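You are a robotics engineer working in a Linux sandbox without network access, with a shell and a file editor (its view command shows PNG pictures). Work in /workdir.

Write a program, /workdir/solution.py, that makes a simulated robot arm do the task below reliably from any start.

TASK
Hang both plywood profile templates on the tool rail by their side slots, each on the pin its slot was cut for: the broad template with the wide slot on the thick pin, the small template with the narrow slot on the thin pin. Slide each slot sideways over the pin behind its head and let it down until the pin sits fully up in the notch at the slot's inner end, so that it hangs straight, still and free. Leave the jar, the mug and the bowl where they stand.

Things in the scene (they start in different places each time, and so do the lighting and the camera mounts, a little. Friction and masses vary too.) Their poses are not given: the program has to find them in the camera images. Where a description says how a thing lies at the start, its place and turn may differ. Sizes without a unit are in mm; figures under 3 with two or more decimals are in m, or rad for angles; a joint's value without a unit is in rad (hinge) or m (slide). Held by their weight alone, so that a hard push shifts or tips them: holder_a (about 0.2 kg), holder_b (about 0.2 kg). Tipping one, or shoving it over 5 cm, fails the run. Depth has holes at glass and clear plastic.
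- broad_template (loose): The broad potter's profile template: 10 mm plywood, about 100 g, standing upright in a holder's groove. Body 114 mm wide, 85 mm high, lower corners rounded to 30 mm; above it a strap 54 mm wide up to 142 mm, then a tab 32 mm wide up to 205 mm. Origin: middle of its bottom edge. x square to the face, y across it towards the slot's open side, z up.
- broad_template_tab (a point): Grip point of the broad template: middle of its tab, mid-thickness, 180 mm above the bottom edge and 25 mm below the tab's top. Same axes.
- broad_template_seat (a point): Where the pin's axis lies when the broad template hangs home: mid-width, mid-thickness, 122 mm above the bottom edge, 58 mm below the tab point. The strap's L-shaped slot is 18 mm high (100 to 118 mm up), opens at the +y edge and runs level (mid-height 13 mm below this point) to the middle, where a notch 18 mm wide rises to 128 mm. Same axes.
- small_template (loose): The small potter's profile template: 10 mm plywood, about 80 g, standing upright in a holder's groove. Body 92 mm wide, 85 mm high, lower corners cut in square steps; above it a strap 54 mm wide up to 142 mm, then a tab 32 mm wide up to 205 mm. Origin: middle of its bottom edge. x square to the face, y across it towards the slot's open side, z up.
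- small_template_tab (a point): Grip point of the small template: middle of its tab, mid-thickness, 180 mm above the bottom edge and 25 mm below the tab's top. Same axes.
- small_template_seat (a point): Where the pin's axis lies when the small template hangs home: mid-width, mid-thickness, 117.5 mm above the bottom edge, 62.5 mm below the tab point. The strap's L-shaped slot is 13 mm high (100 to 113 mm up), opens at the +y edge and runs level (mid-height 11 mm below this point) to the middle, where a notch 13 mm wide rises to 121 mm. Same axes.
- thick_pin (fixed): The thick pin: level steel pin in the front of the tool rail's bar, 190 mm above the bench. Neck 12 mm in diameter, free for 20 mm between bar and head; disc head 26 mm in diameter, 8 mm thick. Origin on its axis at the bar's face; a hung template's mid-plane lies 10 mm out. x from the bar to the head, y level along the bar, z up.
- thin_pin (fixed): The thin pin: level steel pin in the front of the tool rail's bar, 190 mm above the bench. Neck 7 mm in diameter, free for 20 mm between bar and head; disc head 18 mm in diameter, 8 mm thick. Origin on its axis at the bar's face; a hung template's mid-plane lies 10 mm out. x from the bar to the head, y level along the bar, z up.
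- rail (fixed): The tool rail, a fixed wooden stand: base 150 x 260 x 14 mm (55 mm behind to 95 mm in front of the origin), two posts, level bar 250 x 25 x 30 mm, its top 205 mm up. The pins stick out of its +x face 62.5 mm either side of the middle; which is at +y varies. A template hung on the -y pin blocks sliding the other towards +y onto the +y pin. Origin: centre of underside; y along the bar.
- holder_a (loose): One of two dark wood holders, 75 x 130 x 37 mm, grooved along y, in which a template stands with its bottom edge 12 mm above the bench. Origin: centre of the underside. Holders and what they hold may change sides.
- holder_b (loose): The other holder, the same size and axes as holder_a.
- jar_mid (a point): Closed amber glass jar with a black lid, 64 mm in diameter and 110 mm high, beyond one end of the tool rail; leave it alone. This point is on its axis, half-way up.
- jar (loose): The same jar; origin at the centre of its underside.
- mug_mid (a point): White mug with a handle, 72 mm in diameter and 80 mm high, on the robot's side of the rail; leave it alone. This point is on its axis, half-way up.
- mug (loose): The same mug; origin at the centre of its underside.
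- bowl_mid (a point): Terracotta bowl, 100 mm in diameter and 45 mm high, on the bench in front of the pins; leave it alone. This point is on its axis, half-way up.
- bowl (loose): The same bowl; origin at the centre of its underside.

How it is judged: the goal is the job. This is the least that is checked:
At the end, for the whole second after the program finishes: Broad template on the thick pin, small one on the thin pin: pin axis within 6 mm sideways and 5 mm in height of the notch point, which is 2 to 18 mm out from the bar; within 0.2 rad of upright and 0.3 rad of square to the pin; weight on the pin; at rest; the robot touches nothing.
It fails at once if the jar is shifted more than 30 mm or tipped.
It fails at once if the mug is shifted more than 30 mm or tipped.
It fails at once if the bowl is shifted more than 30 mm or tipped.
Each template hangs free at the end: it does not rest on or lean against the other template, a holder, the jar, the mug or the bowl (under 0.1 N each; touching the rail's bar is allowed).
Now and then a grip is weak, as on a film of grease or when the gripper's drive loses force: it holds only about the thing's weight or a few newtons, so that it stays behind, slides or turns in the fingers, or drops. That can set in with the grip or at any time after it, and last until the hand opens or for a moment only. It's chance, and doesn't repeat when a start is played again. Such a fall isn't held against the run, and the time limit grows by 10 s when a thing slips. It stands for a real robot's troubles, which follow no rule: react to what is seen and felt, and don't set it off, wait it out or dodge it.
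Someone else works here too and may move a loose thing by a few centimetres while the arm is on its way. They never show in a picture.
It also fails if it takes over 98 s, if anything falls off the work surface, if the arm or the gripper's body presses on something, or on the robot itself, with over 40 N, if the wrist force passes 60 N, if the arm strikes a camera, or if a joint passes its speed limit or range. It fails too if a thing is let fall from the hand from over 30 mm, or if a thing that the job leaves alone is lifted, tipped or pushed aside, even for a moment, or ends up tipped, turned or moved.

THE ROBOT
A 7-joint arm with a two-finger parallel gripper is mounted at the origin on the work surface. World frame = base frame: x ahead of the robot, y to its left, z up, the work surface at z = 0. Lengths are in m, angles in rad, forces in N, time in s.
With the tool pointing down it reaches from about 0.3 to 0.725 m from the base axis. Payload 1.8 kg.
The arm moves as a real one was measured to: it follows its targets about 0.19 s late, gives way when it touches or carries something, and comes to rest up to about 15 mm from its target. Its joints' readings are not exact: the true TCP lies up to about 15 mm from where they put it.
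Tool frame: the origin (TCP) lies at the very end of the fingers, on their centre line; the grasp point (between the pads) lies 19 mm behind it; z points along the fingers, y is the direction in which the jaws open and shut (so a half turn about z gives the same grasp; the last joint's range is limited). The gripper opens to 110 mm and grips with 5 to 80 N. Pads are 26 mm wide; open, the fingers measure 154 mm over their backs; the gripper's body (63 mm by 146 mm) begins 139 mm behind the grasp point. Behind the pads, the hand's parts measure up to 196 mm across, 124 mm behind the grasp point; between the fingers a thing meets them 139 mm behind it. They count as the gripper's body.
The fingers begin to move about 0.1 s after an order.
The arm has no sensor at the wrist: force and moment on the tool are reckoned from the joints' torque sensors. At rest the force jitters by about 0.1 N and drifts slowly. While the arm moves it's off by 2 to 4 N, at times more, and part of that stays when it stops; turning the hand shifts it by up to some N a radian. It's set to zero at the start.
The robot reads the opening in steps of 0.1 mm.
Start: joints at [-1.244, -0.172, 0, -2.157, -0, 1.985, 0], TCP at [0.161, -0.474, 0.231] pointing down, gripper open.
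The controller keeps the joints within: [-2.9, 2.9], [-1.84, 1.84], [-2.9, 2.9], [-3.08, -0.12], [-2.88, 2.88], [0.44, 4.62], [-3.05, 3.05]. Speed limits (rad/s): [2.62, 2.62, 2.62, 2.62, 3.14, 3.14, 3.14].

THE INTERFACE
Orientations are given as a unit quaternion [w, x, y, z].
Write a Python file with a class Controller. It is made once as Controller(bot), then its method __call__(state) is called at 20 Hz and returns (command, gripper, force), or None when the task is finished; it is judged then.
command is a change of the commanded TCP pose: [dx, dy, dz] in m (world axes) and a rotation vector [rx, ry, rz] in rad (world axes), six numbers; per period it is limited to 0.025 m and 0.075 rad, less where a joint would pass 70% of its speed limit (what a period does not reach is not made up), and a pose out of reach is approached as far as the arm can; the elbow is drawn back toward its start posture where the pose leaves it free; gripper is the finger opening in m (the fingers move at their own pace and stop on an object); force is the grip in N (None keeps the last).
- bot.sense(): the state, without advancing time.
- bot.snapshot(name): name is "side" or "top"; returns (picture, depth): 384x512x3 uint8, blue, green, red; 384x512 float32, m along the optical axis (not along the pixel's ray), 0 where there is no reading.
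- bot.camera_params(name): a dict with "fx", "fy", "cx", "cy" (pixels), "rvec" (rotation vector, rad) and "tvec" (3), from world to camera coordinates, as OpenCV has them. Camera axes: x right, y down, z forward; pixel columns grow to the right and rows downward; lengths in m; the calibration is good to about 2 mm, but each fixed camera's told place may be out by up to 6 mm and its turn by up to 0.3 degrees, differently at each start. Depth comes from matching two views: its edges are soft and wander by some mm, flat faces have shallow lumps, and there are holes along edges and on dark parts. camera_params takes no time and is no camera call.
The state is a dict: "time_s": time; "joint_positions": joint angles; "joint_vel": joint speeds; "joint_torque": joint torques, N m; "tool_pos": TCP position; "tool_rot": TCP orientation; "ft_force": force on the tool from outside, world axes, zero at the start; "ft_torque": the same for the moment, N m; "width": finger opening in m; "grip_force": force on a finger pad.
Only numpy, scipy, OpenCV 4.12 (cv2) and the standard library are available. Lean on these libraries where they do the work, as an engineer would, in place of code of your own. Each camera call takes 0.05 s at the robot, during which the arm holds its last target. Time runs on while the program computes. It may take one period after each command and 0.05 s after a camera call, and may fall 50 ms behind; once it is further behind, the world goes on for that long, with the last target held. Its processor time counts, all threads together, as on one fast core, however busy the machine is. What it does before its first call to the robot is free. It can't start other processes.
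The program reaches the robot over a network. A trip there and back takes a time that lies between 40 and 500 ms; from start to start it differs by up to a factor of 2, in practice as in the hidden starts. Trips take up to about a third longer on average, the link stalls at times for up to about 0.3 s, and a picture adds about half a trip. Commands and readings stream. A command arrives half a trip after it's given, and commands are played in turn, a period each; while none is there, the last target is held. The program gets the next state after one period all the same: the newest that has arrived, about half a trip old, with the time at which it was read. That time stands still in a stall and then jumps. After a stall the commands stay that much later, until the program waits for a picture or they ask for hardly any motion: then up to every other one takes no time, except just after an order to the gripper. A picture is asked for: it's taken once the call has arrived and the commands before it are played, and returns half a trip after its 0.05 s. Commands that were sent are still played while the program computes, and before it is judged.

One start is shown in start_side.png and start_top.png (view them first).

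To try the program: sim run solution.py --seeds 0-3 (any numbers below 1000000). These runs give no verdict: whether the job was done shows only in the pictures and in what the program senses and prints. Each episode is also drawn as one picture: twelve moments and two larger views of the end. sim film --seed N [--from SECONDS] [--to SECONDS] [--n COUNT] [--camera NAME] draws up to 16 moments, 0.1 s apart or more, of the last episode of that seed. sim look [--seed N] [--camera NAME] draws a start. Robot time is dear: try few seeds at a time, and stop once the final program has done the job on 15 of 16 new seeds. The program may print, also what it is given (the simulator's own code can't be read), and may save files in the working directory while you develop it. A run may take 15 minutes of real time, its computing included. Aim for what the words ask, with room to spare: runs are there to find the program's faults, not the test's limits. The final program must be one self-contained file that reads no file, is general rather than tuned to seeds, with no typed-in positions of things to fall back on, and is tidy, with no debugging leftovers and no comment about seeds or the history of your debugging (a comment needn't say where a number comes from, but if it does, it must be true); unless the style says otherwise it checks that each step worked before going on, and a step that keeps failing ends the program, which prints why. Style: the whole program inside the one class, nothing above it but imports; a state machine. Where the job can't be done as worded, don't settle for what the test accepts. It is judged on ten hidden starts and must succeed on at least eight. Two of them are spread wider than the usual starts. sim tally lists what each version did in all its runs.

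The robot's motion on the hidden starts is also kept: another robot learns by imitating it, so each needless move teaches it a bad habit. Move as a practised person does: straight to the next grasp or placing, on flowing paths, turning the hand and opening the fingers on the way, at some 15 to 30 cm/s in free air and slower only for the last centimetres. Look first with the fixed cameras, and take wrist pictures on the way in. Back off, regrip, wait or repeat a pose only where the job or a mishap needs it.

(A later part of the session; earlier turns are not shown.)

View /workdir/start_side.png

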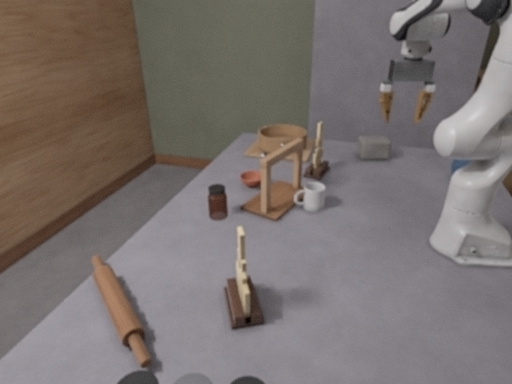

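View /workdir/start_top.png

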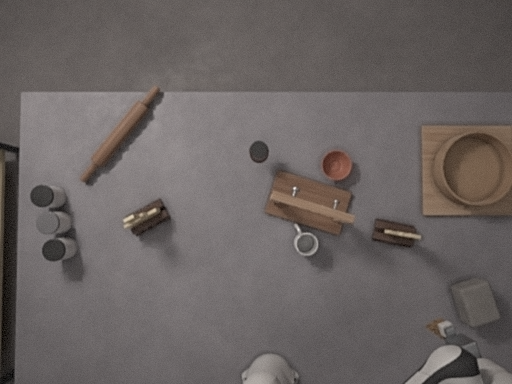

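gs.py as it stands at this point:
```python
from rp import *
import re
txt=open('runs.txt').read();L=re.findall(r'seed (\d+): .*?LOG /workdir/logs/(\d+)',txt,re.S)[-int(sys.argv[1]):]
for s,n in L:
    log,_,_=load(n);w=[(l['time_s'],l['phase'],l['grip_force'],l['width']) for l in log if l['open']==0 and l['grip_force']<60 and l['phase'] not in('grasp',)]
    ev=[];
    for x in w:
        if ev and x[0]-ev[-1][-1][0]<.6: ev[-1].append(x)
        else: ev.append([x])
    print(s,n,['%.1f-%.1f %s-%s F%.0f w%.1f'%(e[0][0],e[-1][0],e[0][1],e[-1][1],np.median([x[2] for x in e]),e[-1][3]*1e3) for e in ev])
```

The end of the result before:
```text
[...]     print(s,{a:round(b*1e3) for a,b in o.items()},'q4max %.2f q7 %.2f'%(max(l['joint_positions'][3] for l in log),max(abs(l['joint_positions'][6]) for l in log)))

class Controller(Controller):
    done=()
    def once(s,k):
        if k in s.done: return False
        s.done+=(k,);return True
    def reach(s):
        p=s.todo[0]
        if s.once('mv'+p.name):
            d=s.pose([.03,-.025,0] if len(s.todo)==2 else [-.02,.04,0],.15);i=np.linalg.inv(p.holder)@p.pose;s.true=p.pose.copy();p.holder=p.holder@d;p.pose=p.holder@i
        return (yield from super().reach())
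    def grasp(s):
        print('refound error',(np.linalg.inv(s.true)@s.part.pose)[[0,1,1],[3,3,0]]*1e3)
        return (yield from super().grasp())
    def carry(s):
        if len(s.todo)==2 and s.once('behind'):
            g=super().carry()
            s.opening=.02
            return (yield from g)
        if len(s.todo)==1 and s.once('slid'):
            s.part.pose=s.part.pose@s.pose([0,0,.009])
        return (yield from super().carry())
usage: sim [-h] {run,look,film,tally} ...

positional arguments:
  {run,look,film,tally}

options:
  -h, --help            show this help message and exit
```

```bash
cd /workdir && cat rp.py; cat > df.py <<'E'
from rp import *
import re,cv2
txt=open('runs.txt').read();L=re.findall(r'seed (\d+): .*?LOG /workdir/logs/(\d+)',txt,re.S)[-int(sys.argv[1]):]
rows=[]
for s,n in L:
    log,pics,mem=load(n)
    sd=[p['pic'] for p in pics if p['name']=='side']
    a,b=[cv2.cvtColor(x,cv2.COLOR_BGR2GRAY) for x in (sd[0],sd[-1])]
    im=cv2.merge([a,a,b]);cv2.putText(im,s,(10,30),0,1,(0,255,0),2);rows.append(cv2.resize(im,None,fx=1.5,fy=1.5))
while len(rows)%2: rows.append(rows[0]*0)
cv2.imwrite('df.png',np.vstack([np.hstack(rows[i:i+2]) for i in range(0,len(rows),2)]))
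E
python3 df.py 6
```

View /workdir/df.png

```text
from off import *
def load(name):
    log,pics,mem=pickle.load(open(f'logs/{name}.pkl','rb'));return log,pics,mem
def restore(mem):
    c=Controller(None);c.__dict__.update(pickle.loads(mem));c.say=lambda t:print('   ',t);return c
def looks(name):
    log,pics,mem=load(name)
    for i,p in enumerate(pics):
        if p['phase']=='survey' or p['name']!='side': continue
        c=restore(p['mem']);g=pics[i-1:i+1] if pics[i-1]['name']=='top' else [p]
        c.state=p['st'];c.hand=c.kinematics(c.state['joint_positions'])
        yield p['phase'],c,[c.view(p['name'],p['pic'],p['dep'],p['st']) for p in g]
```

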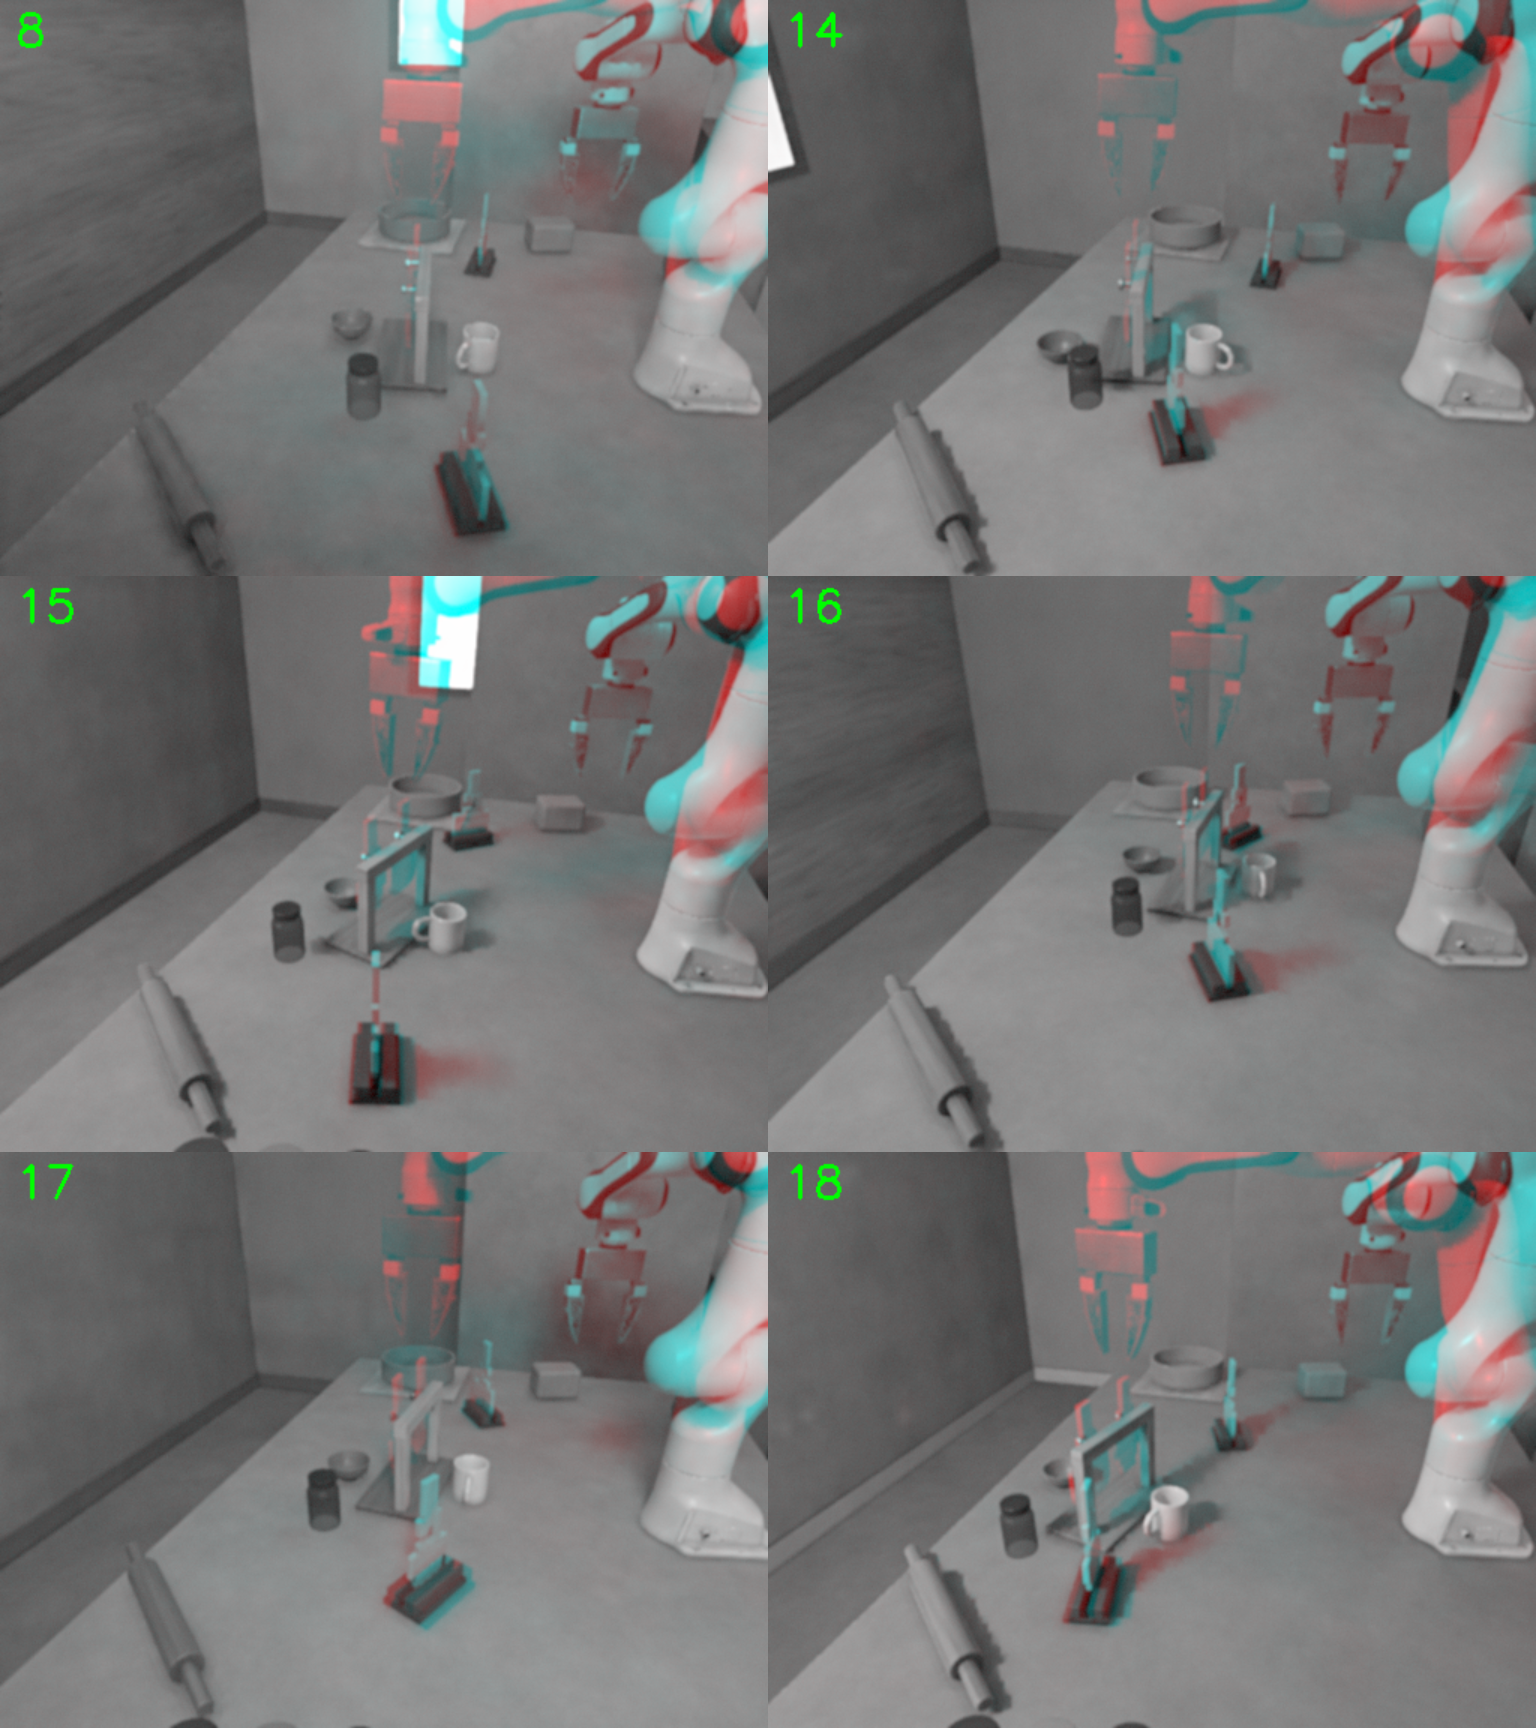

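```bash
cd /workdir && cat > hs.py <<'E'
from rp import *
import re
np.set_printoptions(precision=1,floatmode='fixed',sign=' ',suppress=True,linewidth=200)
txt=open('runs.txt').read();L=re.findall(r'seed (\d+): .*?LOG /workdir/logs/(\d+)',txt,re.S)
a,b=map(int,sys.argv[1:3]);L=L[-a:len(L)-b]
for s,n in L:
    log,pics,mem=load(n);c=restore(mem)
    last=[p for p in pics if p['name']=='side'][-1];v=c.view('side',last['pic'],last['dep'],last['st'])
    p0=[p for p in pics if p['name']=='side'][0];v0=c.view('side',p0['pic'],p0['dep'],p0['st'])
    order=sorted((c.broad,c.small),key=lambda p:-p.pin_y)
    st=[i for i in range(1,len(log)) if log[i]['phase']=='carry' and log[i-1]['phase']!='carry']
    for p,i in zip(order,st):
        f=[]
        for vv in (v0,v):
            h,_=c.align([c.outline(vv,c.holder_model,p.holder,[(p.model,p.pose)])],p.holder,x=(.015,.002),yaw=(.1,.05));m=np.linalg.inv(p.holder)@h;f.append([m[0,3]*1e3,c.yaw_of(m)*1e3])
        print(s,p.name,'at',p.holder[:2,3]*1e3,'shift x,yaw',np.diff(f,axis=0)[0])
        inv=np.linalg.inv(p.pose)
        for j in list(range(i-14,i+22,3)):
            l=log[j];H=inv@l['hand'];e=Rotation.from_matrix((H@c.pose(yaw=p.turn))[:3,:3]).as_euler('ZYX')
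            print('    ',l['phase'],'w%5.1f'%(l['width']*1e3),'tcp',H[:3,3]*1e3-[0,0,159],'ypr',e*1e3,'bottom',c.apply(H,[0,0,-.159])*1e3,'F',l['ft_force']@p.pose[:3,:3])
E
python3 hs.py 7 3
```

```text
4 small at [ 410.9 -378.6] shift x,yaw [-11.7 -41.5]
Traceback (most recent call last):
  File "/workdir/hs.py", line 19, in <module>
    l=log[j];H=inv@l['hand'];e=Rotation.from_matrix((H@c.pose(yaw=p.turn))[:3,:3]).as_euler('ZYX')
                               ^^^^^^^^
NameError: name 'Rotation' is not defined
```

```bash
cd /workdir && sed -i '2a from scipy.spatial.transform import Rotation' hs.py && python3 hs.py 7 3
```

```text
4 small at [ 410.9 -378.6] shift x,yaw [-11.7 -41.5]
     grasp w 60.0 tcp [ 4.7  3.7  8.5] ypr [  9.8  20.2  19.8] bottom [ 1.4  6.8  8.5] F [-0.1  5.0  1.2]
     grasp w 60.0 tcp [ 4.3  3.6  1.2] ypr [  9.3  23.0  20.5] bottom [ 0.6  6.8  1.3] F [-1.6  4.3 -0.0]
     grasp w 60.0 tcp [ 4.6  2.9  0.7] ypr [  8.4  22.1  19.5] bottom [ 1.0  6.0  0.8] F [-1.2  4.4  0.7]
     grasp w 60.0 tcp [ 4.8  2.0  0.7] ypr [  7.0  21.5  18.6] bottom [ 1.3  4.9  0.8] F [-0.7  3.8  0.8]
     grasp w 37.2 tcp [ 4.8  0.8  0.6] ypr [  5.1  21.3  17.7] bottom [ 1.4  3.6  0.7] F [-0.2  6.2  0.6]
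     carry w  7.8 tcp [ 5.7 -0.4  0.6] ypr [  3.4  18.0  16.5] bottom [ 2.9  2.3  0.7] F [-1.9  4.6  2.2]
     carry w  7.8 tcp [ 5.6 -0.8  0.6] ypr [  2.9  18.0  15.7] bottom [ 2.8  1.7  0.7] F [-1.7  5.3  0.6]
     carry w  7.8 tcp [ 5.5 -0.9  0.7] ypr [  2.9  18.0  15.0] bottom [ 2.6  1.5  0.7] F [-1.7  5.1 -0.3]
     carry w  7.8 tcp [ 5.6 -1.7  2.2] ypr [  1.7  15.6  13.8] bottom [ 3.1  0.5  2.2] F [-0.4  3.6 -0.7]
     carry w  7.8 tcp [ 5.1 -2.8 11.4] ypr [  0.6   7.3  10.4] bottom [ 4.0 -1.1 11.4] F [-0.6  4.3 -1.7]
     carry w  7.8 tcp [ 2.6 -2.9 29.1] ypr [ 2.4  2.6  6.6] bottom [ 2.1 -1.8 29.1] F [-0.6  2.8 -1.3]
     carry w  7.8 tcp [ 1.2 -2.2 53.9] ypr [28.2 -2.2  3.2] bottom [ 1.6 -1.6 53.9] F [-0.3  4.5 -1.3]
4 broad at [ 522.3  253.0] shift x,yaw [ -2.2 -25.7]
     grasp w 60.0 tcp [-5.3 -0.4 14.4] ypr [10.1  8.1 -4.9] bottom [-6.5 -1.2 14.4] F [ 1.7  0.6  0.9]
     grasp w 60.0 tcp [-6.5 -0.4  3.4] ypr [10.4 10.8 -5.0] bottom [-8.2 -1.2  3.4] F [ 1.0  0.1 -0.6]
     grasp w 60.0 tcp [-6.5 -0.6  1.5] ypr [10.2 10.7 -5.7] bottom [-8.2 -1.5  1.5] F [ 4.1 -1.1 -0.2]
     grasp w 60.0 tcp [-5.9 -0.6  1.5] ypr [10.2  9.1 -6.2] bottom [-7.4 -1.6  1.5] F [ 2.5 -0.6  0.2]
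     grasp w 37.2 tcp [-5.6 -0.8  1.5] ypr [ 9.9  8.3 -7.0] bottom [-6.9 -2.0  1.5] F [ 1.1 -0.3 -0.0]
     carry w  7.8 tcp [-3.9 -0.7  1.7] ypr [ 9.5  3.7 -6.5] bottom [-4.5 -1.7  1.7] F [ 2.3  1.1 -1.0]
     carry w  8.5 tcp [-3.9 -0.6  1.5] ypr [ 9.8  3.7 -7.2] bottom [-4.4 -1.7  1.5] F [ 2.3  1.3  1.7]
     carry w  9.8 tcp [-3.8 -0.8  1.5] ypr [ 9.6  3.6 -7.9] bottom [-4.3 -2.1  1.5] F [ 1.5  0.5 -0.1]
     carry w  9.8 tcp [-1.6 -0.5  3.8] ypr [ 9.6 -1.4 -7.7] bottom [-1.3 -1.7  3.8] F [ 0.9 -0.6 -1.7]
     carry w  7.3 tcp [  1.9   0.1  12.9] ypr [ 9.5 -4.8 -7.8] bottom [ 2.7 -1.1 12.9] F [ 1.2  0.9 -1.2]
     carry w  7.3 tcp [  5.0   0.4  28.8] ypr [ 2.0 -5.1 -8.9] bottom [ 5.8 -1.0 28.8] F [ 2.3  3.1 -2.1]
     carry w  7.3 tcp [  7.9   0.0  50.5] ypr [-24.9  -9.5  -9.7] bottom [ 9.4 -1.6 50.5] F [ 1.5 -0.2 -0.4]
8 small at [ 432.3 -455.9] shift x,yaw [-1.0 -8.5]
     grasp w 60.0 tcp [-0.9 -0.2 27.5] ypr [ 4.7 -1.0 22.8] bottom [-0.7  3.5 27.6] F [-1.1  3.9 -1.1]
     grasp w 60.0 tcp [-1.0 -0.3 10.2] ypr [  4.0   0.8  24.4] bottom [-1.2  3.6 10.2] F [-0.4  3.5 -1.1]
     grasp w 60.0 tcp [-1.5 -0.0  0.9] ypr [  3.9   3.1  25.6] bottom [-2.0  4.1  1.0] F [-2.0  3.1 -1.7]
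     grasp w 60.0 tcp [-1.4 -0.4 -0.3] ypr [  3.9   3.8  23.9] bottom [-2.0  3.4 -0.3] F [-2.0  3.3 -0.9]
     grasp w 31.0 tcp [-1.2 -0.8 -0.4] ypr [  4.0   4.0  22.0] bottom [-1.9  2.7 -0.3] F [-0.1  3.4  0.0]
     carry w  7.8 tcp [-1.1 -1.1 -0.3] ypr [  4.2   4.5  20.2] bottom [-1.8  2.1 -0.3] F [ 0.7  2.5 -0.4]
     carry w  7.8 tcp [-1.0 -1.1 -0.4] ypr [  4.7   5.4  19.3] bottom [-1.8  2.0 -0.4] F [-0.4  2.9  2.3]
     carry w  7.8 tcp [-0.8 -1.0 -0.2] ypr [  5.3   6.0  18.2] bottom [-1.7  1.9 -0.2] F [-0.2  4.0 -1.1]
     carry w  7.8 tcp [ 1.3 -3.2  3.7] ypr [  5.3   1.7  12.0] bottom [ 1.0 -1.3  3.8] F [-2.6  3.7 -1.3]
     carry w  7.8 tcp [ 2.4 -5.3 17.8] ypr [ 4.7 -0.3  7.2] bottom [ 2.5 -4.1 17.8] F [-1.4  2.4 -3.9]
     carry w  7.8 tcp [ 2.6 -5.9 39.6] ypr [ 4.7 -0.8  3.9] bottom [ 2.7 -5.3 39.6] F [-0.6  1.9 -2.7]
     carry w  7.8 tcp [ 4.1 -3.8 65.1] ypr [ 9.1 -2.8 -0.3] bottom [ 4.5 -3.8 65.1] F [ 0.1  1.0  1.3]
8 broad at [ 352.3  402.9] shift x,yaw [ -5.9 -13.7]
     grasp w 60.0 tcp [  1.0   4.4  23.5] ypr [  3.9  14.5   9.0] bottom [-1.3  5.8 23.6] F [ 0.4  1.3 -0.1]
     grasp w 60.0 tcp [ 0.7  4.3  9.0] ypr [  4.0  17.1   8.2] bottom [-2.0  5.6  9.1] F [ 2.1  0.9 -0.6]
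     grasp w 60.0 tcp [ 0.2  3.7  3.2] ypr [  3.6  19.1   7.4] bottom [-2.9  4.8  3.2] F [ 3.1  2.0 -0.3]
     grasp w 60.0 tcp [ 0.7  3.3  3.0] ypr [  2.6  18.2   7.5] bottom [-2.2  4.5  3.1] F [ 1.4  2.5  0.2]
     grasp w 31.0 tcp [ 1.1  2.7  3.0] ypr [  1.3  17.7   7.4] bottom [-1.7  3.8  3.1] F [ 2.0  1.3 -0.9]
     carry w  7.8 tcp [ 2.9  1.9  3.1] ypr [  1.2  13.1   6.7] bottom [ 0.9  2.9  3.1] F [ 1.7  2.2  0.2]
     carry w  7.8 tcp [ 3.0  1.7  3.0] ypr [  1.1  13.0   6.4] bottom [ 0.9  2.8  3.0] F [ 0.6  2.6  1.2]
     carry w  7.8 tcp [ 3.0  1.7  3.1] ypr [  1.0  12.7   6.3] bottom [ 1.0  2.7  3.2] F [ 0.5  2.1 -1.1]
     carry w  7.8 tcp [ 3.8  1.3  5.4] ypr [-0.0  9.0  7.0] bottom [ 2.3  2.4  5.4] F [ 1.7 -0.0 -2.6]
     carry w  7.8 tcp [ 3.6 -0.2 16.9] ypr [-1.5  4.4  6.3] bottom [  2.9   0.8  16.9] F [ 2.0  0.7 -2.6]
     carry w  7.8 tcp [ 3.3 -1.7 38.0] ypr [-6.8 -0.5  5.2] bottom [ 3.4 -0.9 38.0] F [ 2.0  1.3 -2.9]
     carry w  7.8 tcp [ 4.5 -4.7 64.3] ypr [-24.8  -8.1   5.8] bottom [ 5.8 -3.8 64.3] F [ 0.7  1.4 -2.1]
14 broad at [ 383.6 -421.7] shift x,yaw [  0.7  13.7]
     grasp w 60.0 tcp [ 2.3 -1.3 19.7] ypr [ 11.2 -12.8  21.4] bottom [  4.3   2.1  19.7] F [-3.0  0.2  1.2]
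     grasp w 60.0 tcp [ 2.6 -1.1  5.2] ypr [ 10.9 -11.6  24.9] bottom [ 4.4  2.9  5.3] F [-0.9  1.1 -1.5]
     grasp w 60.0 tcp [ 2.2 -0.8  0.2] ypr [ 10.4 -10.2  26.2] bottom [ 3.7  3.3  0.3] F [ 0.9  0.7  0.0]
     grasp w 60.0 tcp [ 2.0 -1.5  0.2] ypr [  9.7 -10.4  25.0] bottom [ 3.6  2.5  0.3] F [ 0.8  1.1  0.6]
     grasp w 27.6 tcp [ 1.6 -2.1  0.2] ypr [  8.5 -10.1  24.3] bottom [ 3.2  1.8  0.2] F [ 0.7  0.5  1.0]
     carry w  7.6 tcp [ 1.0 -3.0  0.1] ypr [  6.9 -10.0  23.2] bottom [ 2.5  0.7  0.2] F [-0.3  1.2 -0.2]
     carry w  7.6 tcp [ 0.9 -3.1  0.1] ypr [ 6.8 -9.5 22.7] bottom [ 2.4  0.5  0.1] F [ 0.4  1.4  0.8]
     carry w  7.6 tcp [ 0.8 -3.2  0.1] ypr [ 6.8 -9.2 22.2] bottom [ 2.2  0.3  0.2] F [ 0.9  1.2 -1.4]
     carry w  7.6 tcp [ 0.5 -4.4  2.5] ypr [  5.4 -11.3  18.4] bottom [ 2.3 -1.4  2.6] F [-0.5  1.8 -3.2]
     carry w  7.6 tcp [-0.2 -5.2 13.3] ypr [  4.3 -15.6  10.5] bottom [ 2.2 -3.6 13.3] F [-1.3  1.8 -2.9]
     carry w  7.6 tcp [-1.7 -4.6 32.6] ypr [  4.4 -16.2   6.1] bottom [ 0.9 -3.6 32.6] F [-0.7  0.2 -3.2]
     carry w  7.6 tcp [-1.9 -3.0 58.9] ypr [  7.2 -16.6   2.3] bottom [ 0.8 -2.6 59.0] F [-1.3  0.2 -3.0]
14 small at [ 461.1  289.6] shift x,yaw [ -3.6 -11.6]
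     grasp w 60.0 tcp [-4.9  1.6 18.1] ypr [13.7  9.6 -3.8] bottom [-6.5  1.0 18.1] F [ 0.2  1.0 -0.5]
     grasp w 60.0 tcp [-5.6  2.1  5.1] ypr [13.4 12.8 -2.2] bottom [-7.6  1.7  5.1] F [ 0.0  0.2 -2.3]
     grasp w 60.0 tcp [-5.5  2.1  1.9] ypr [13.1 13.7 -1.8] bottom [-7.6  1.8  2.0] F [-1.1  1.7 -1.5]
     grasp w 60.0 tcp [-4.8  1.9  2.1] ypr [12.6 11.8 -1.8] bottom [-6.7  1.6  2.1] F [-2.1  1.2 -1.1]
     grasp w 24.5 tcp [-4.5  1.4  2.2] ypr [11.7 11.0 -1.8] bottom [-6.2  1.1  2.2] F [ 0.3 -0.4 -2.4]
     carry w  7.6 tcp [-2.6  1.1  2.2] ypr [10.7  6.4 -1.4] bottom [-3.6  0.8  2.2] F [ 0.6  1.6  2.2]
     carry w  7.6 tcp [-2.6  1.0  2.3] ypr [10.5  6.3 -1.4] bottom [-3.6  0.8  2.3] F [-0.3  1.3  0.6]
     carry w  7.6 tcp [-2.5  0.9  2.3] ypr [10.4  6.2 -1.5] bottom [-3.5  0.7  2.3] F [ 0.3  0.7 -1.2]
     carry w  7.6 tcp [-0.4  0.4  4.3] ypr [ 9.1  1.9 -1.2] bottom [-0.7  0.2  4.3] F [ 0.2 -0.3 -2.4]
     carry w  7.6 tcp [ 3.0 -0.0 13.9] ypr [ 7.8 -0.0 -1.2] bottom [ 3.0 -0.2 13.9] F [ 1.1  0.9 -2.9]
     carry w  7.6 tcp [ 5.5 -0.4 30.9] ypr [ 1.3 -0.8 -1.8] bottom [ 5.6 -0.7 30.9] F [ 0.6  0.9 -3.7]
     carry w  7.6 tcp [ 8.8 -1.1 55.8] ypr [-21.3  -8.5  -2.2] bottom [10.2 -1.5 55.8] F [ 0.6  1.1  0.3]
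15 small at [ 481.3  444.0] shift x,yaw [ -5.9 -13.5]
     grasp w 60.0 tcp [-1.3 -3.8 39.1] ypr [-19.0  16.6  10.5] bottom [-3.9 -2.1 39.2] F [-2.6 -0.7  1.8]
     grasp w 60.0 tcp [ 0.7 -2.9 18.9] ypr [-18.2  18.1   8.4] bottom [-2.2 -1.6 19.0] F [-3.0 -0.1  2.9]
     grasp w 60.0 tcp [ 0.9 -2.6  5.2] ypr [-17.1  19.3   4.8] bottom [-2.2 -1.8  5.2] F [-4.4 -2.4  0.3]
     grasp w 60.0 tcp [ 1.2 -3.3  0.3] ypr [-15.9  18.0  -0.6] bottom [-1.7 -3.3  0.3] F [-2.3 -0.4  2.4]
     grasp w 40.0 tcp [ 2.1 -3.5 -0.3] ypr [-14.7  14.5  -4.2] bottom [-0.2 -4.1 -0.3] F [-3.6 -1.6  2.9]
     carry w  7.8 tcp [ 3.6 -3.0 -0.6] ypr [-14.2   9.6  -5.3] bottom [ 2.1 -3.9 -0.6] F [-1.8 -0.3  5.0]
     carry w  7.8 tcp [ 3.5 -2.6 -0.6] ypr [-12.7   7.6  -8.9] bottom [ 2.3 -4.0 -0.5] F [-2.4 -1.1  4.6]
     carry w  7.8 tcp [ 3.4 -2.1 -0.0] ypr [-12.2   5.9 -11.0] bottom [ 2.4 -3.8 -0.0] F [-1.7 -2.9  2.2]
     carry w  7.8 tcp [ 4.4 -0.6  7.0] ypr [-13.7  -0.1  -8.4] bottom [ 4.4 -1.9  7.0] F [-4.0 -2.7  0.1]
     carry w  7.8 tcp [  4.2   0.3  24.1] ypr [-17.2  -3.6  -7.3] bottom [ 4.7 -0.9 24.1] F [-3.5 -4.7 -0.2]
     carry w  7.8 tcp [ 4.2 -0.2 46.4] ypr [-25.8  -8.0  -6.3] bottom [ 5.5 -1.2 46.4] F [-3.4 -2.0  0.2]
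     carry w  7.8 tcp [ 6.3 -5.1 73.1] ypr [-61.4 -15.2  -5.8] bottom [ 8.6 -6.2 73.1] F [-3.7 -0.4  1.5]
15 broad at [ 495.2 -437.9] shift x,yaw [ -3.3 -14.0]
     grasp w 60.0 tcp [  0.2   3.2  37.0] ypr [-7.9  9.9 -1.2] bottom [-1.4  3.0 37.0] F [-0.4 -2.9  2.9]
     grasp w 60.0 tcp [  0.4   3.0  18.1] ypr [-8.9 12.3  0.3] bottom [-1.6  3.1 18.1] F [-4.6 -2.7  3.9]
     grasp w 60.0 tcp [-0.4  3.1  5.0] ypr [-9.5 15.1  2.4] bottom [-2.8  3.5  5.1] F [-1.7 -5.7  1.6]
     grasp w 60.0 tcp [-1.1  3.5  0.5] ypr [-9.7 16.8  5.7] bottom [-3.8  4.4  0.6] F [-1.5 -4.1  1.0]
     grasp w 40.0 tcp [-0.6  3.8  0.4] ypr [-10.0  15.9   9.3] bottom [-3.1  5.3  0.4] F [-1.4 -3.1  2.9]
     carry w  7.6 tcp [ 0.6  3.9  0.3] ypr [-10.8  13.1  13.1] bottom [-1.4  6.0  0.3] F [-3.0 -2.7  5.1]
     carry w  7.6 tcp [ 0.7  3.5  0.3] ypr [-12.1  13.5  16.2] bottom [-1.4  6.1  0.4] F [-1.8 -2.9  3.2]
     carry w  7.6 tcp [ 0.9  3.1  0.7] ypr [-13.5  13.4  19.1] bottom [-1.2  6.1  0.8] F [-1.7 -3.1  0.5]
     carry w  7.6 tcp [ 2.1  3.2  5.7] ypr [-13.8   8.5  23.1] bottom [ 0.9  6.9  5.8] F [-1.9 -2.1  1.4]
     carry w  7.6 tcp [  2.6   3.2  21.3] ypr [-11.1   5.0  25.1] bottom [  1.9   7.1  21.3] F [-0.9 -3.6  0.8]
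     carry w  7.6 tcp [  2.9   3.1  45.6] ypr [ 7.9 -0.8 26.9] bottom [  3.0   7.4  45.7] F [-0.6 -4.3 -0.8]
     carry w  7.6 tcp [  1.3   5.9  70.3] ypr [39.7 -8.1 29.6] bottom [  2.4  10.6  70.4] F [ 0.7 -4.7  1.0]
```

```bash
cd /workdir && sim run solution.py --seeds 100-103 | tee -a final.txt; sim tally | tail -2
```

```text
seed 100: ran (40.97 s, 0.33 s of it while the program computed)
  peaks (forces smoothed over 0.04 s; joint_speed as a share of its limit): {'wrist_N': 9.45, 'joint_speed': 0.46}
  printed:
     10.1 s  broad template: the grip is weak
     14.3 s  broad template: the grip is weak
     39.6 s  both templates hang still
seed 101: ran (33.85 s, 0.38 s of it while the program computed)
  peaks (forces smoothed over 0.04 s; joint_speed as a share of its limit): {'wrist_N': 7.59, 'joint_speed': 0.41}
  printed:
     32.5 s  both templates hang still
seed 102: ran (30.31 s, 0.29 s of it while the program computed)
  peaks (forces smoothed over 0.04 s; joint_speed as a share of its limit): {'wrist_N': 10.94, 'joint_speed': 0.28}
  printed:
     28.9 s  both templates hang still
seed 103: ran (33.0 s, 0.34 s of it while the program computed)
  peaks (forces smoothed over 0.04 s; joint_speed as a share of its limit): {'wrist_N': 8.18, 'joint_speed': 0.48}
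  printed:
     31.6 s  both templates hang still
seed 100 drawn, picture: /workdir/pics/film_45_100.png
seed 101 drawn, picture: /workdir/pics/film_45_101.png
seed 102 drawn, picture: /workdir/pics/film_45_102.png
seed 103 drawn, picture: /workdir/pics/film_45_103.png
4 run
version 8, dev.py: 3 runs, on seeds 16-18; peak wrist force 9 N, highest fall 0 mm, largest shift of a thing to be left alone 18 mm
version 9, solution.py as it stands: 4 runs, on seeds 100-103; peak wrist force 11 N, highest fall 0 mm, largest shift of a thing to be left alone 11 mm
```

View /workdir/pics/film_45_100.png

```bash
cd /workdir && python3 -c "
import cv2;print(cv2.imread('pics/film_45_100.png').shape)"; sim film --help
```

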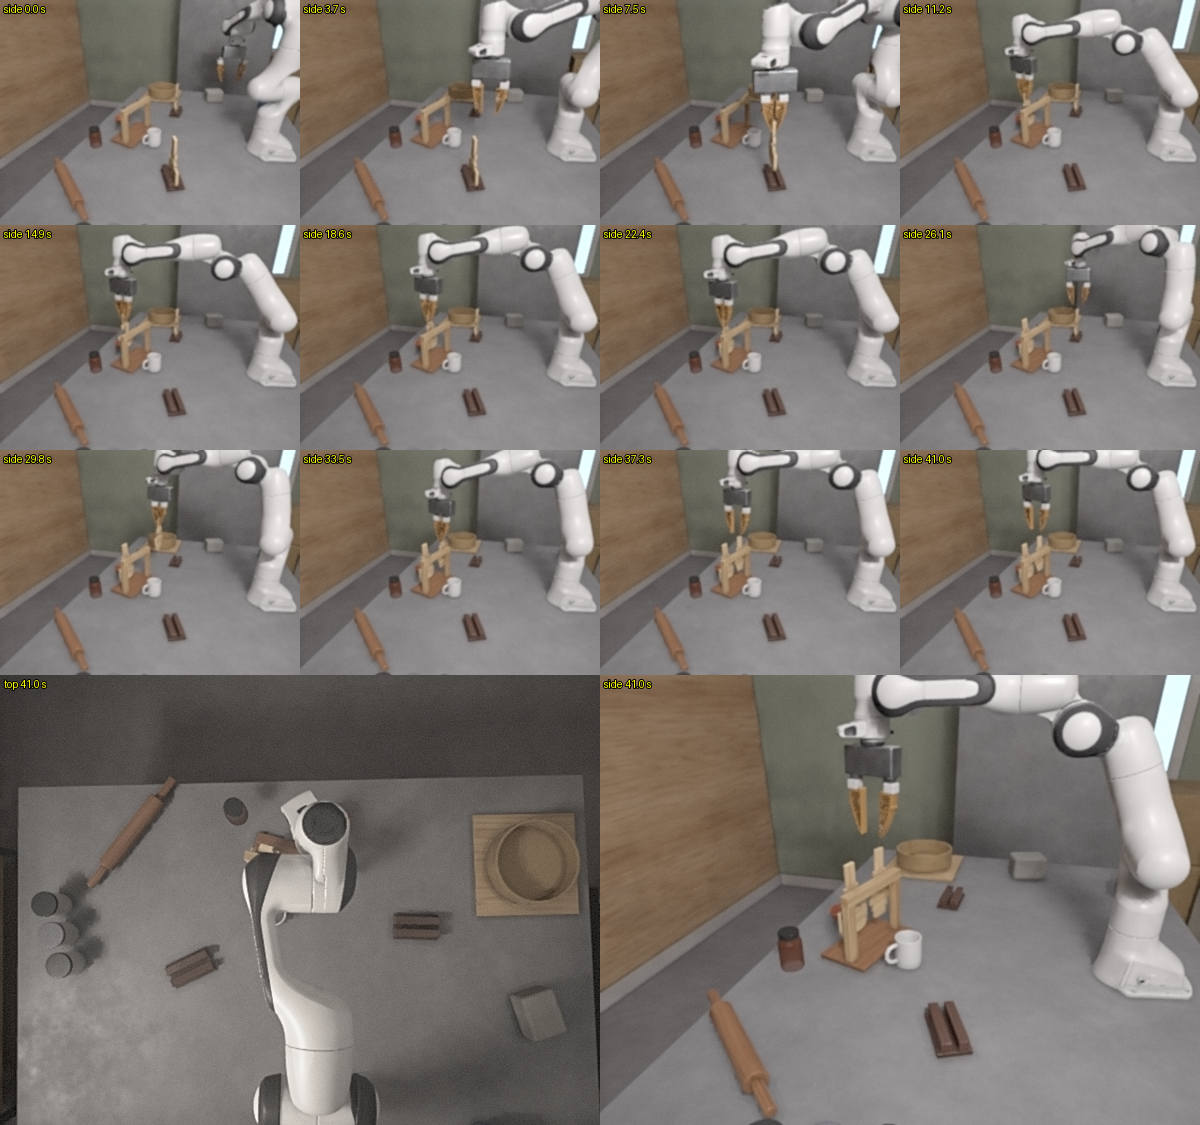

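```text
(1125, 1200, 3)
usage: sim film [-h] [--seed SEED] [--from START] [--to STOP] [--n N]
                [--camera CAMERA]

options:
  -h, --help       show this help message and exit
  --seed SEED
  --from START
  --to STOP
  --n N
  --camera CAMERA
```

```bash
cd /workdir && sim run solution.py --seeds 104-109 | tee -a final.txt; sim tally | tail -1
cat > ends.py <<'E'
import cv2,glob,sys,os,numpy as np
T=[]
for s in range(int(sys.argv[1]),int(sys.argv[2])+1):
    f=max(glob.glob(f'pics/film_*_{s}.png'),key=os.path.getmtime)
    im=cv2.resize(cv2.imread(f)[675+120:675+360,600+150:600+420],None,fx=1.8,fy=1.8,interpolation=cv2.INTER_CUBIC)
    cv2.putText(im,str(s),(8,28),0,.9,(0,255,255),2);T.append(im)
while len(T)%4:T.append(T[0]*0)
cv2.imwrite('ends.png',np.vstack([np.hstack(T[i:i+4]) for i in range(0,len(T),4)]))
E
python3 ends.py 100 109
```

View /workdir/ends.png

```text
seed 104: ran (33.04 s, 0.38 s of it while the program computed)
  peaks (forces smoothed over 0.04 s; joint_speed as a share of its limit): {'wrist_N': 10.18, 'joint_speed': 0.47}
  printed:
     31.7 s  both templates hang still
seed 105: ran (33.74 s, 0.36 s of it while the program computed)
  peaks (forces smoothed over 0.04 s; joint_speed as a share of its limit): {'wrist_N': 12.38, 'joint_speed': 0.37}
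  printed:
     32.4 s  both templates hang still
seed 106: ran (42.57 s, 0.33 s of it while the program computed)
  peaks (forces smoothed over 0.04 s; joint_speed as a share of its limit): {'wrist_N': 12.43, 'joint_speed': 0.48}
  printed:
      8.6 s  small template: the grip is weak
     41.2 s  both templates hang still
seed 107: ran (40.78 s, 0.34 s of it while the program computed)
  peaks (forces smoothed over 0.04 s; joint_speed as a share of its limit): {'wrist_N': 9.05, 'joint_speed': 0.22}
  printed:
     25.6 s  broad template: the slot missed the pin
     39.4 s  both templates hang still
seed 108: ran (32.38 s, 0.36 s of it while the program computed)
  peaks (forces smoothed over 0.04 s; joint_speed as a share of its limit): {'wrist_N': 7.56, 'joint_speed': 0.41}
  printed:
     31.0 s  both templates hang still
seed 109: ran (32.1 s, 0.36 s of it while the program computed)
  peaks (forces smoothed over 0.04 s; joint_speed as a share of its limit): {'wrist_N': 11.31, 'joint_speed': 0.25}
  printed:
     30.7 s  both templates hang still
seed 104 drawn, picture: /workdir/pics/film_51_104.png
seed 105 drawn, picture: /workdir/pics/film_51_105.png
seed 106 drawn, picture: /workdir/pics/film_51_106.png
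seed 107 drawn, picture: /workdir/pics/film_51_107.png
seed 108 drawn, picture: /workdir/pics/film_51_108.png
seed 109 drawn, picture: /workdir/pics/film_51_109.png
6 run
version 9, solution.py as it stands: 10 runs, on seeds 100-109; peak wrist force 12 N, highest fall 0 mm, largest shift of a thing to be left alone 11 mm
```

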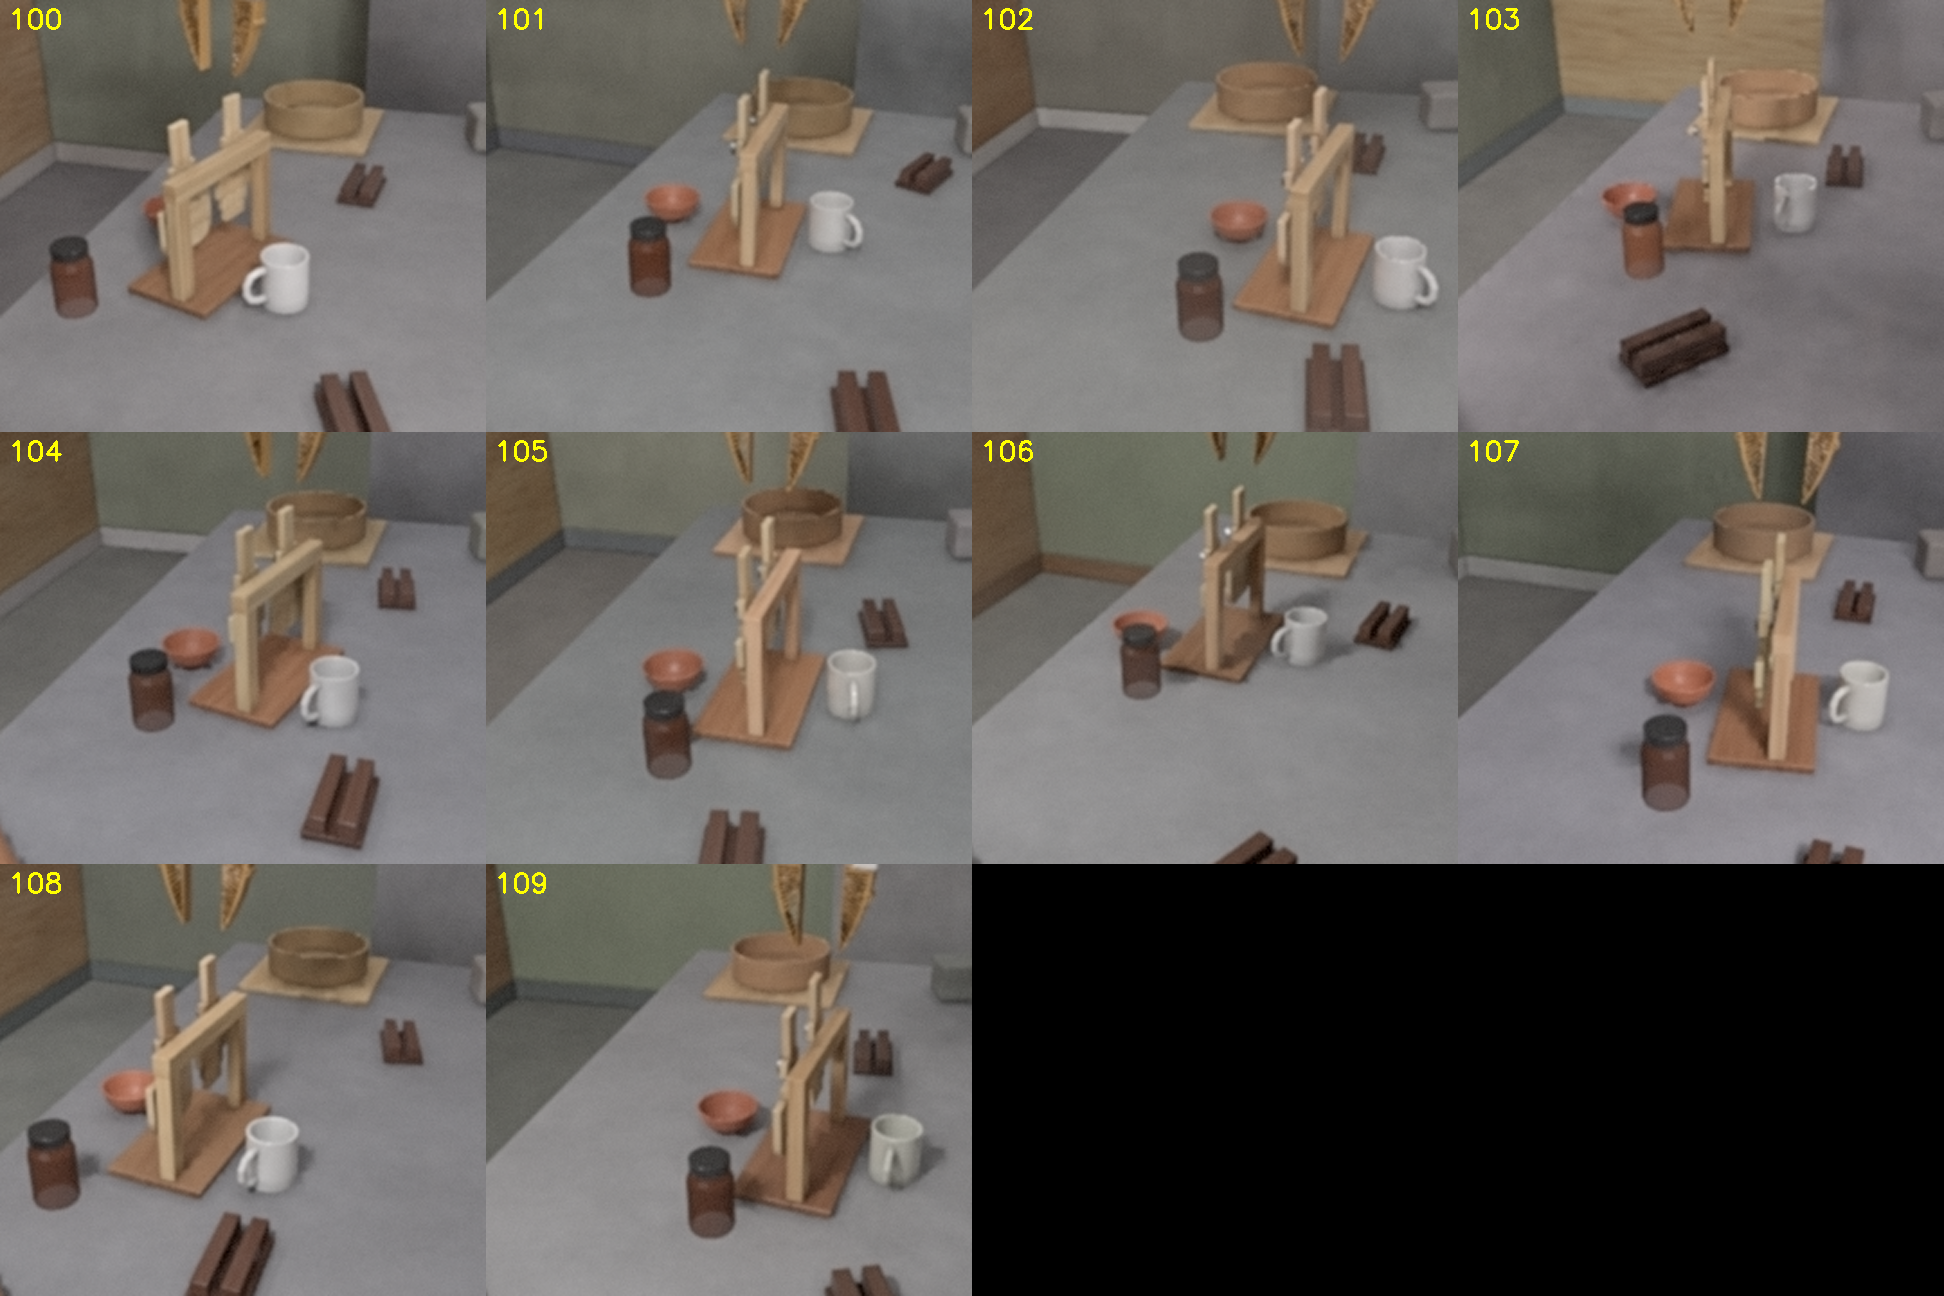

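```bash
cd /workdir && sim run solution.py --seeds 110-115 | tee -a final.txt; sim tally | tail -1; python3 ends.py 110 115
```

View /workdir/ends.png

```text
seed 110: ran (32.31 s, 0.28 s of it while the program computed)
  peaks (forces smoothed over 0.04 s; joint_speed as a share of its limit): {'wrist_N': 7.28, 'joint_speed': 0.45}
  printed:
     30.9 s  both templates hang still
seed 111: ran (33.81 s, 0.35 s of it while the program computed)
  peaks (forces smoothed over 0.04 s; joint_speed as a share of its limit): {'wrist_N': 9.79, 'joint_speed': 0.3}
  printed:
     32.4 s  both templates hang still
seed 112: ran (40.56 s, 0.35 s of it while the program computed)
  peaks (forces smoothed over 0.04 s; joint_speed as a share of its limit): {'wrist_N': 10.0, 'joint_speed': 0.37}
  printed:
     10.9 s  small template: the slot missed the pin
     39.2 s  both templates hang still
seed 113: ran (33.93 s, 0.28 s of it while the program computed)
  peaks (forces smoothed over 0.04 s; joint_speed as a share of its limit): {'wrist_N': 9.63, 'joint_speed': 0.29}
  printed:
     32.5 s  both templates hang still
seed 114: ran (3.29 s)
  peaks (forces smoothed over 0.04 s; joint_speed as a share of its limit): {'wrist_N': 0.06, 'joint_speed': 0.0}
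  printed:
      1.9 s  giving up: cannot find the rail and both templates
seed 115: ran (33.9 s, 0.32 s of it while the program computed)
  peaks (forces smoothed over 0.04 s; joint_speed as a share of its limit): {'wrist_N': 10.72, 'joint_speed': 0.47}
  printed:
     32.5 s  both templates hang still
seed 110 drawn, picture: /workdir/pics/film_57_110.png
seed 111 drawn, picture: /workdir/pics/film_57_111.png
seed 112 drawn, picture: /workdir/pics/film_57_112.png
seed 113 drawn, picture: /workdir/pics/film_57_113.png
seed 115 drawn, picture: /workdir/pics/film_57_115.png
6 run
version 9, solution.py as it stands: 16 runs, on seeds 100-115; peak wrist force 12 N, highest fall 0 mm, largest shift of a thing to be left alone 11 mm
Traceback (most recent call last):
  File "/workdir/ends.py", line 4, in <module>
    f=max(glob.glob(f'pics/film_*_{s}.png'),key=os.path.getmtime)
ValueError: max() iterable argument is empty
```

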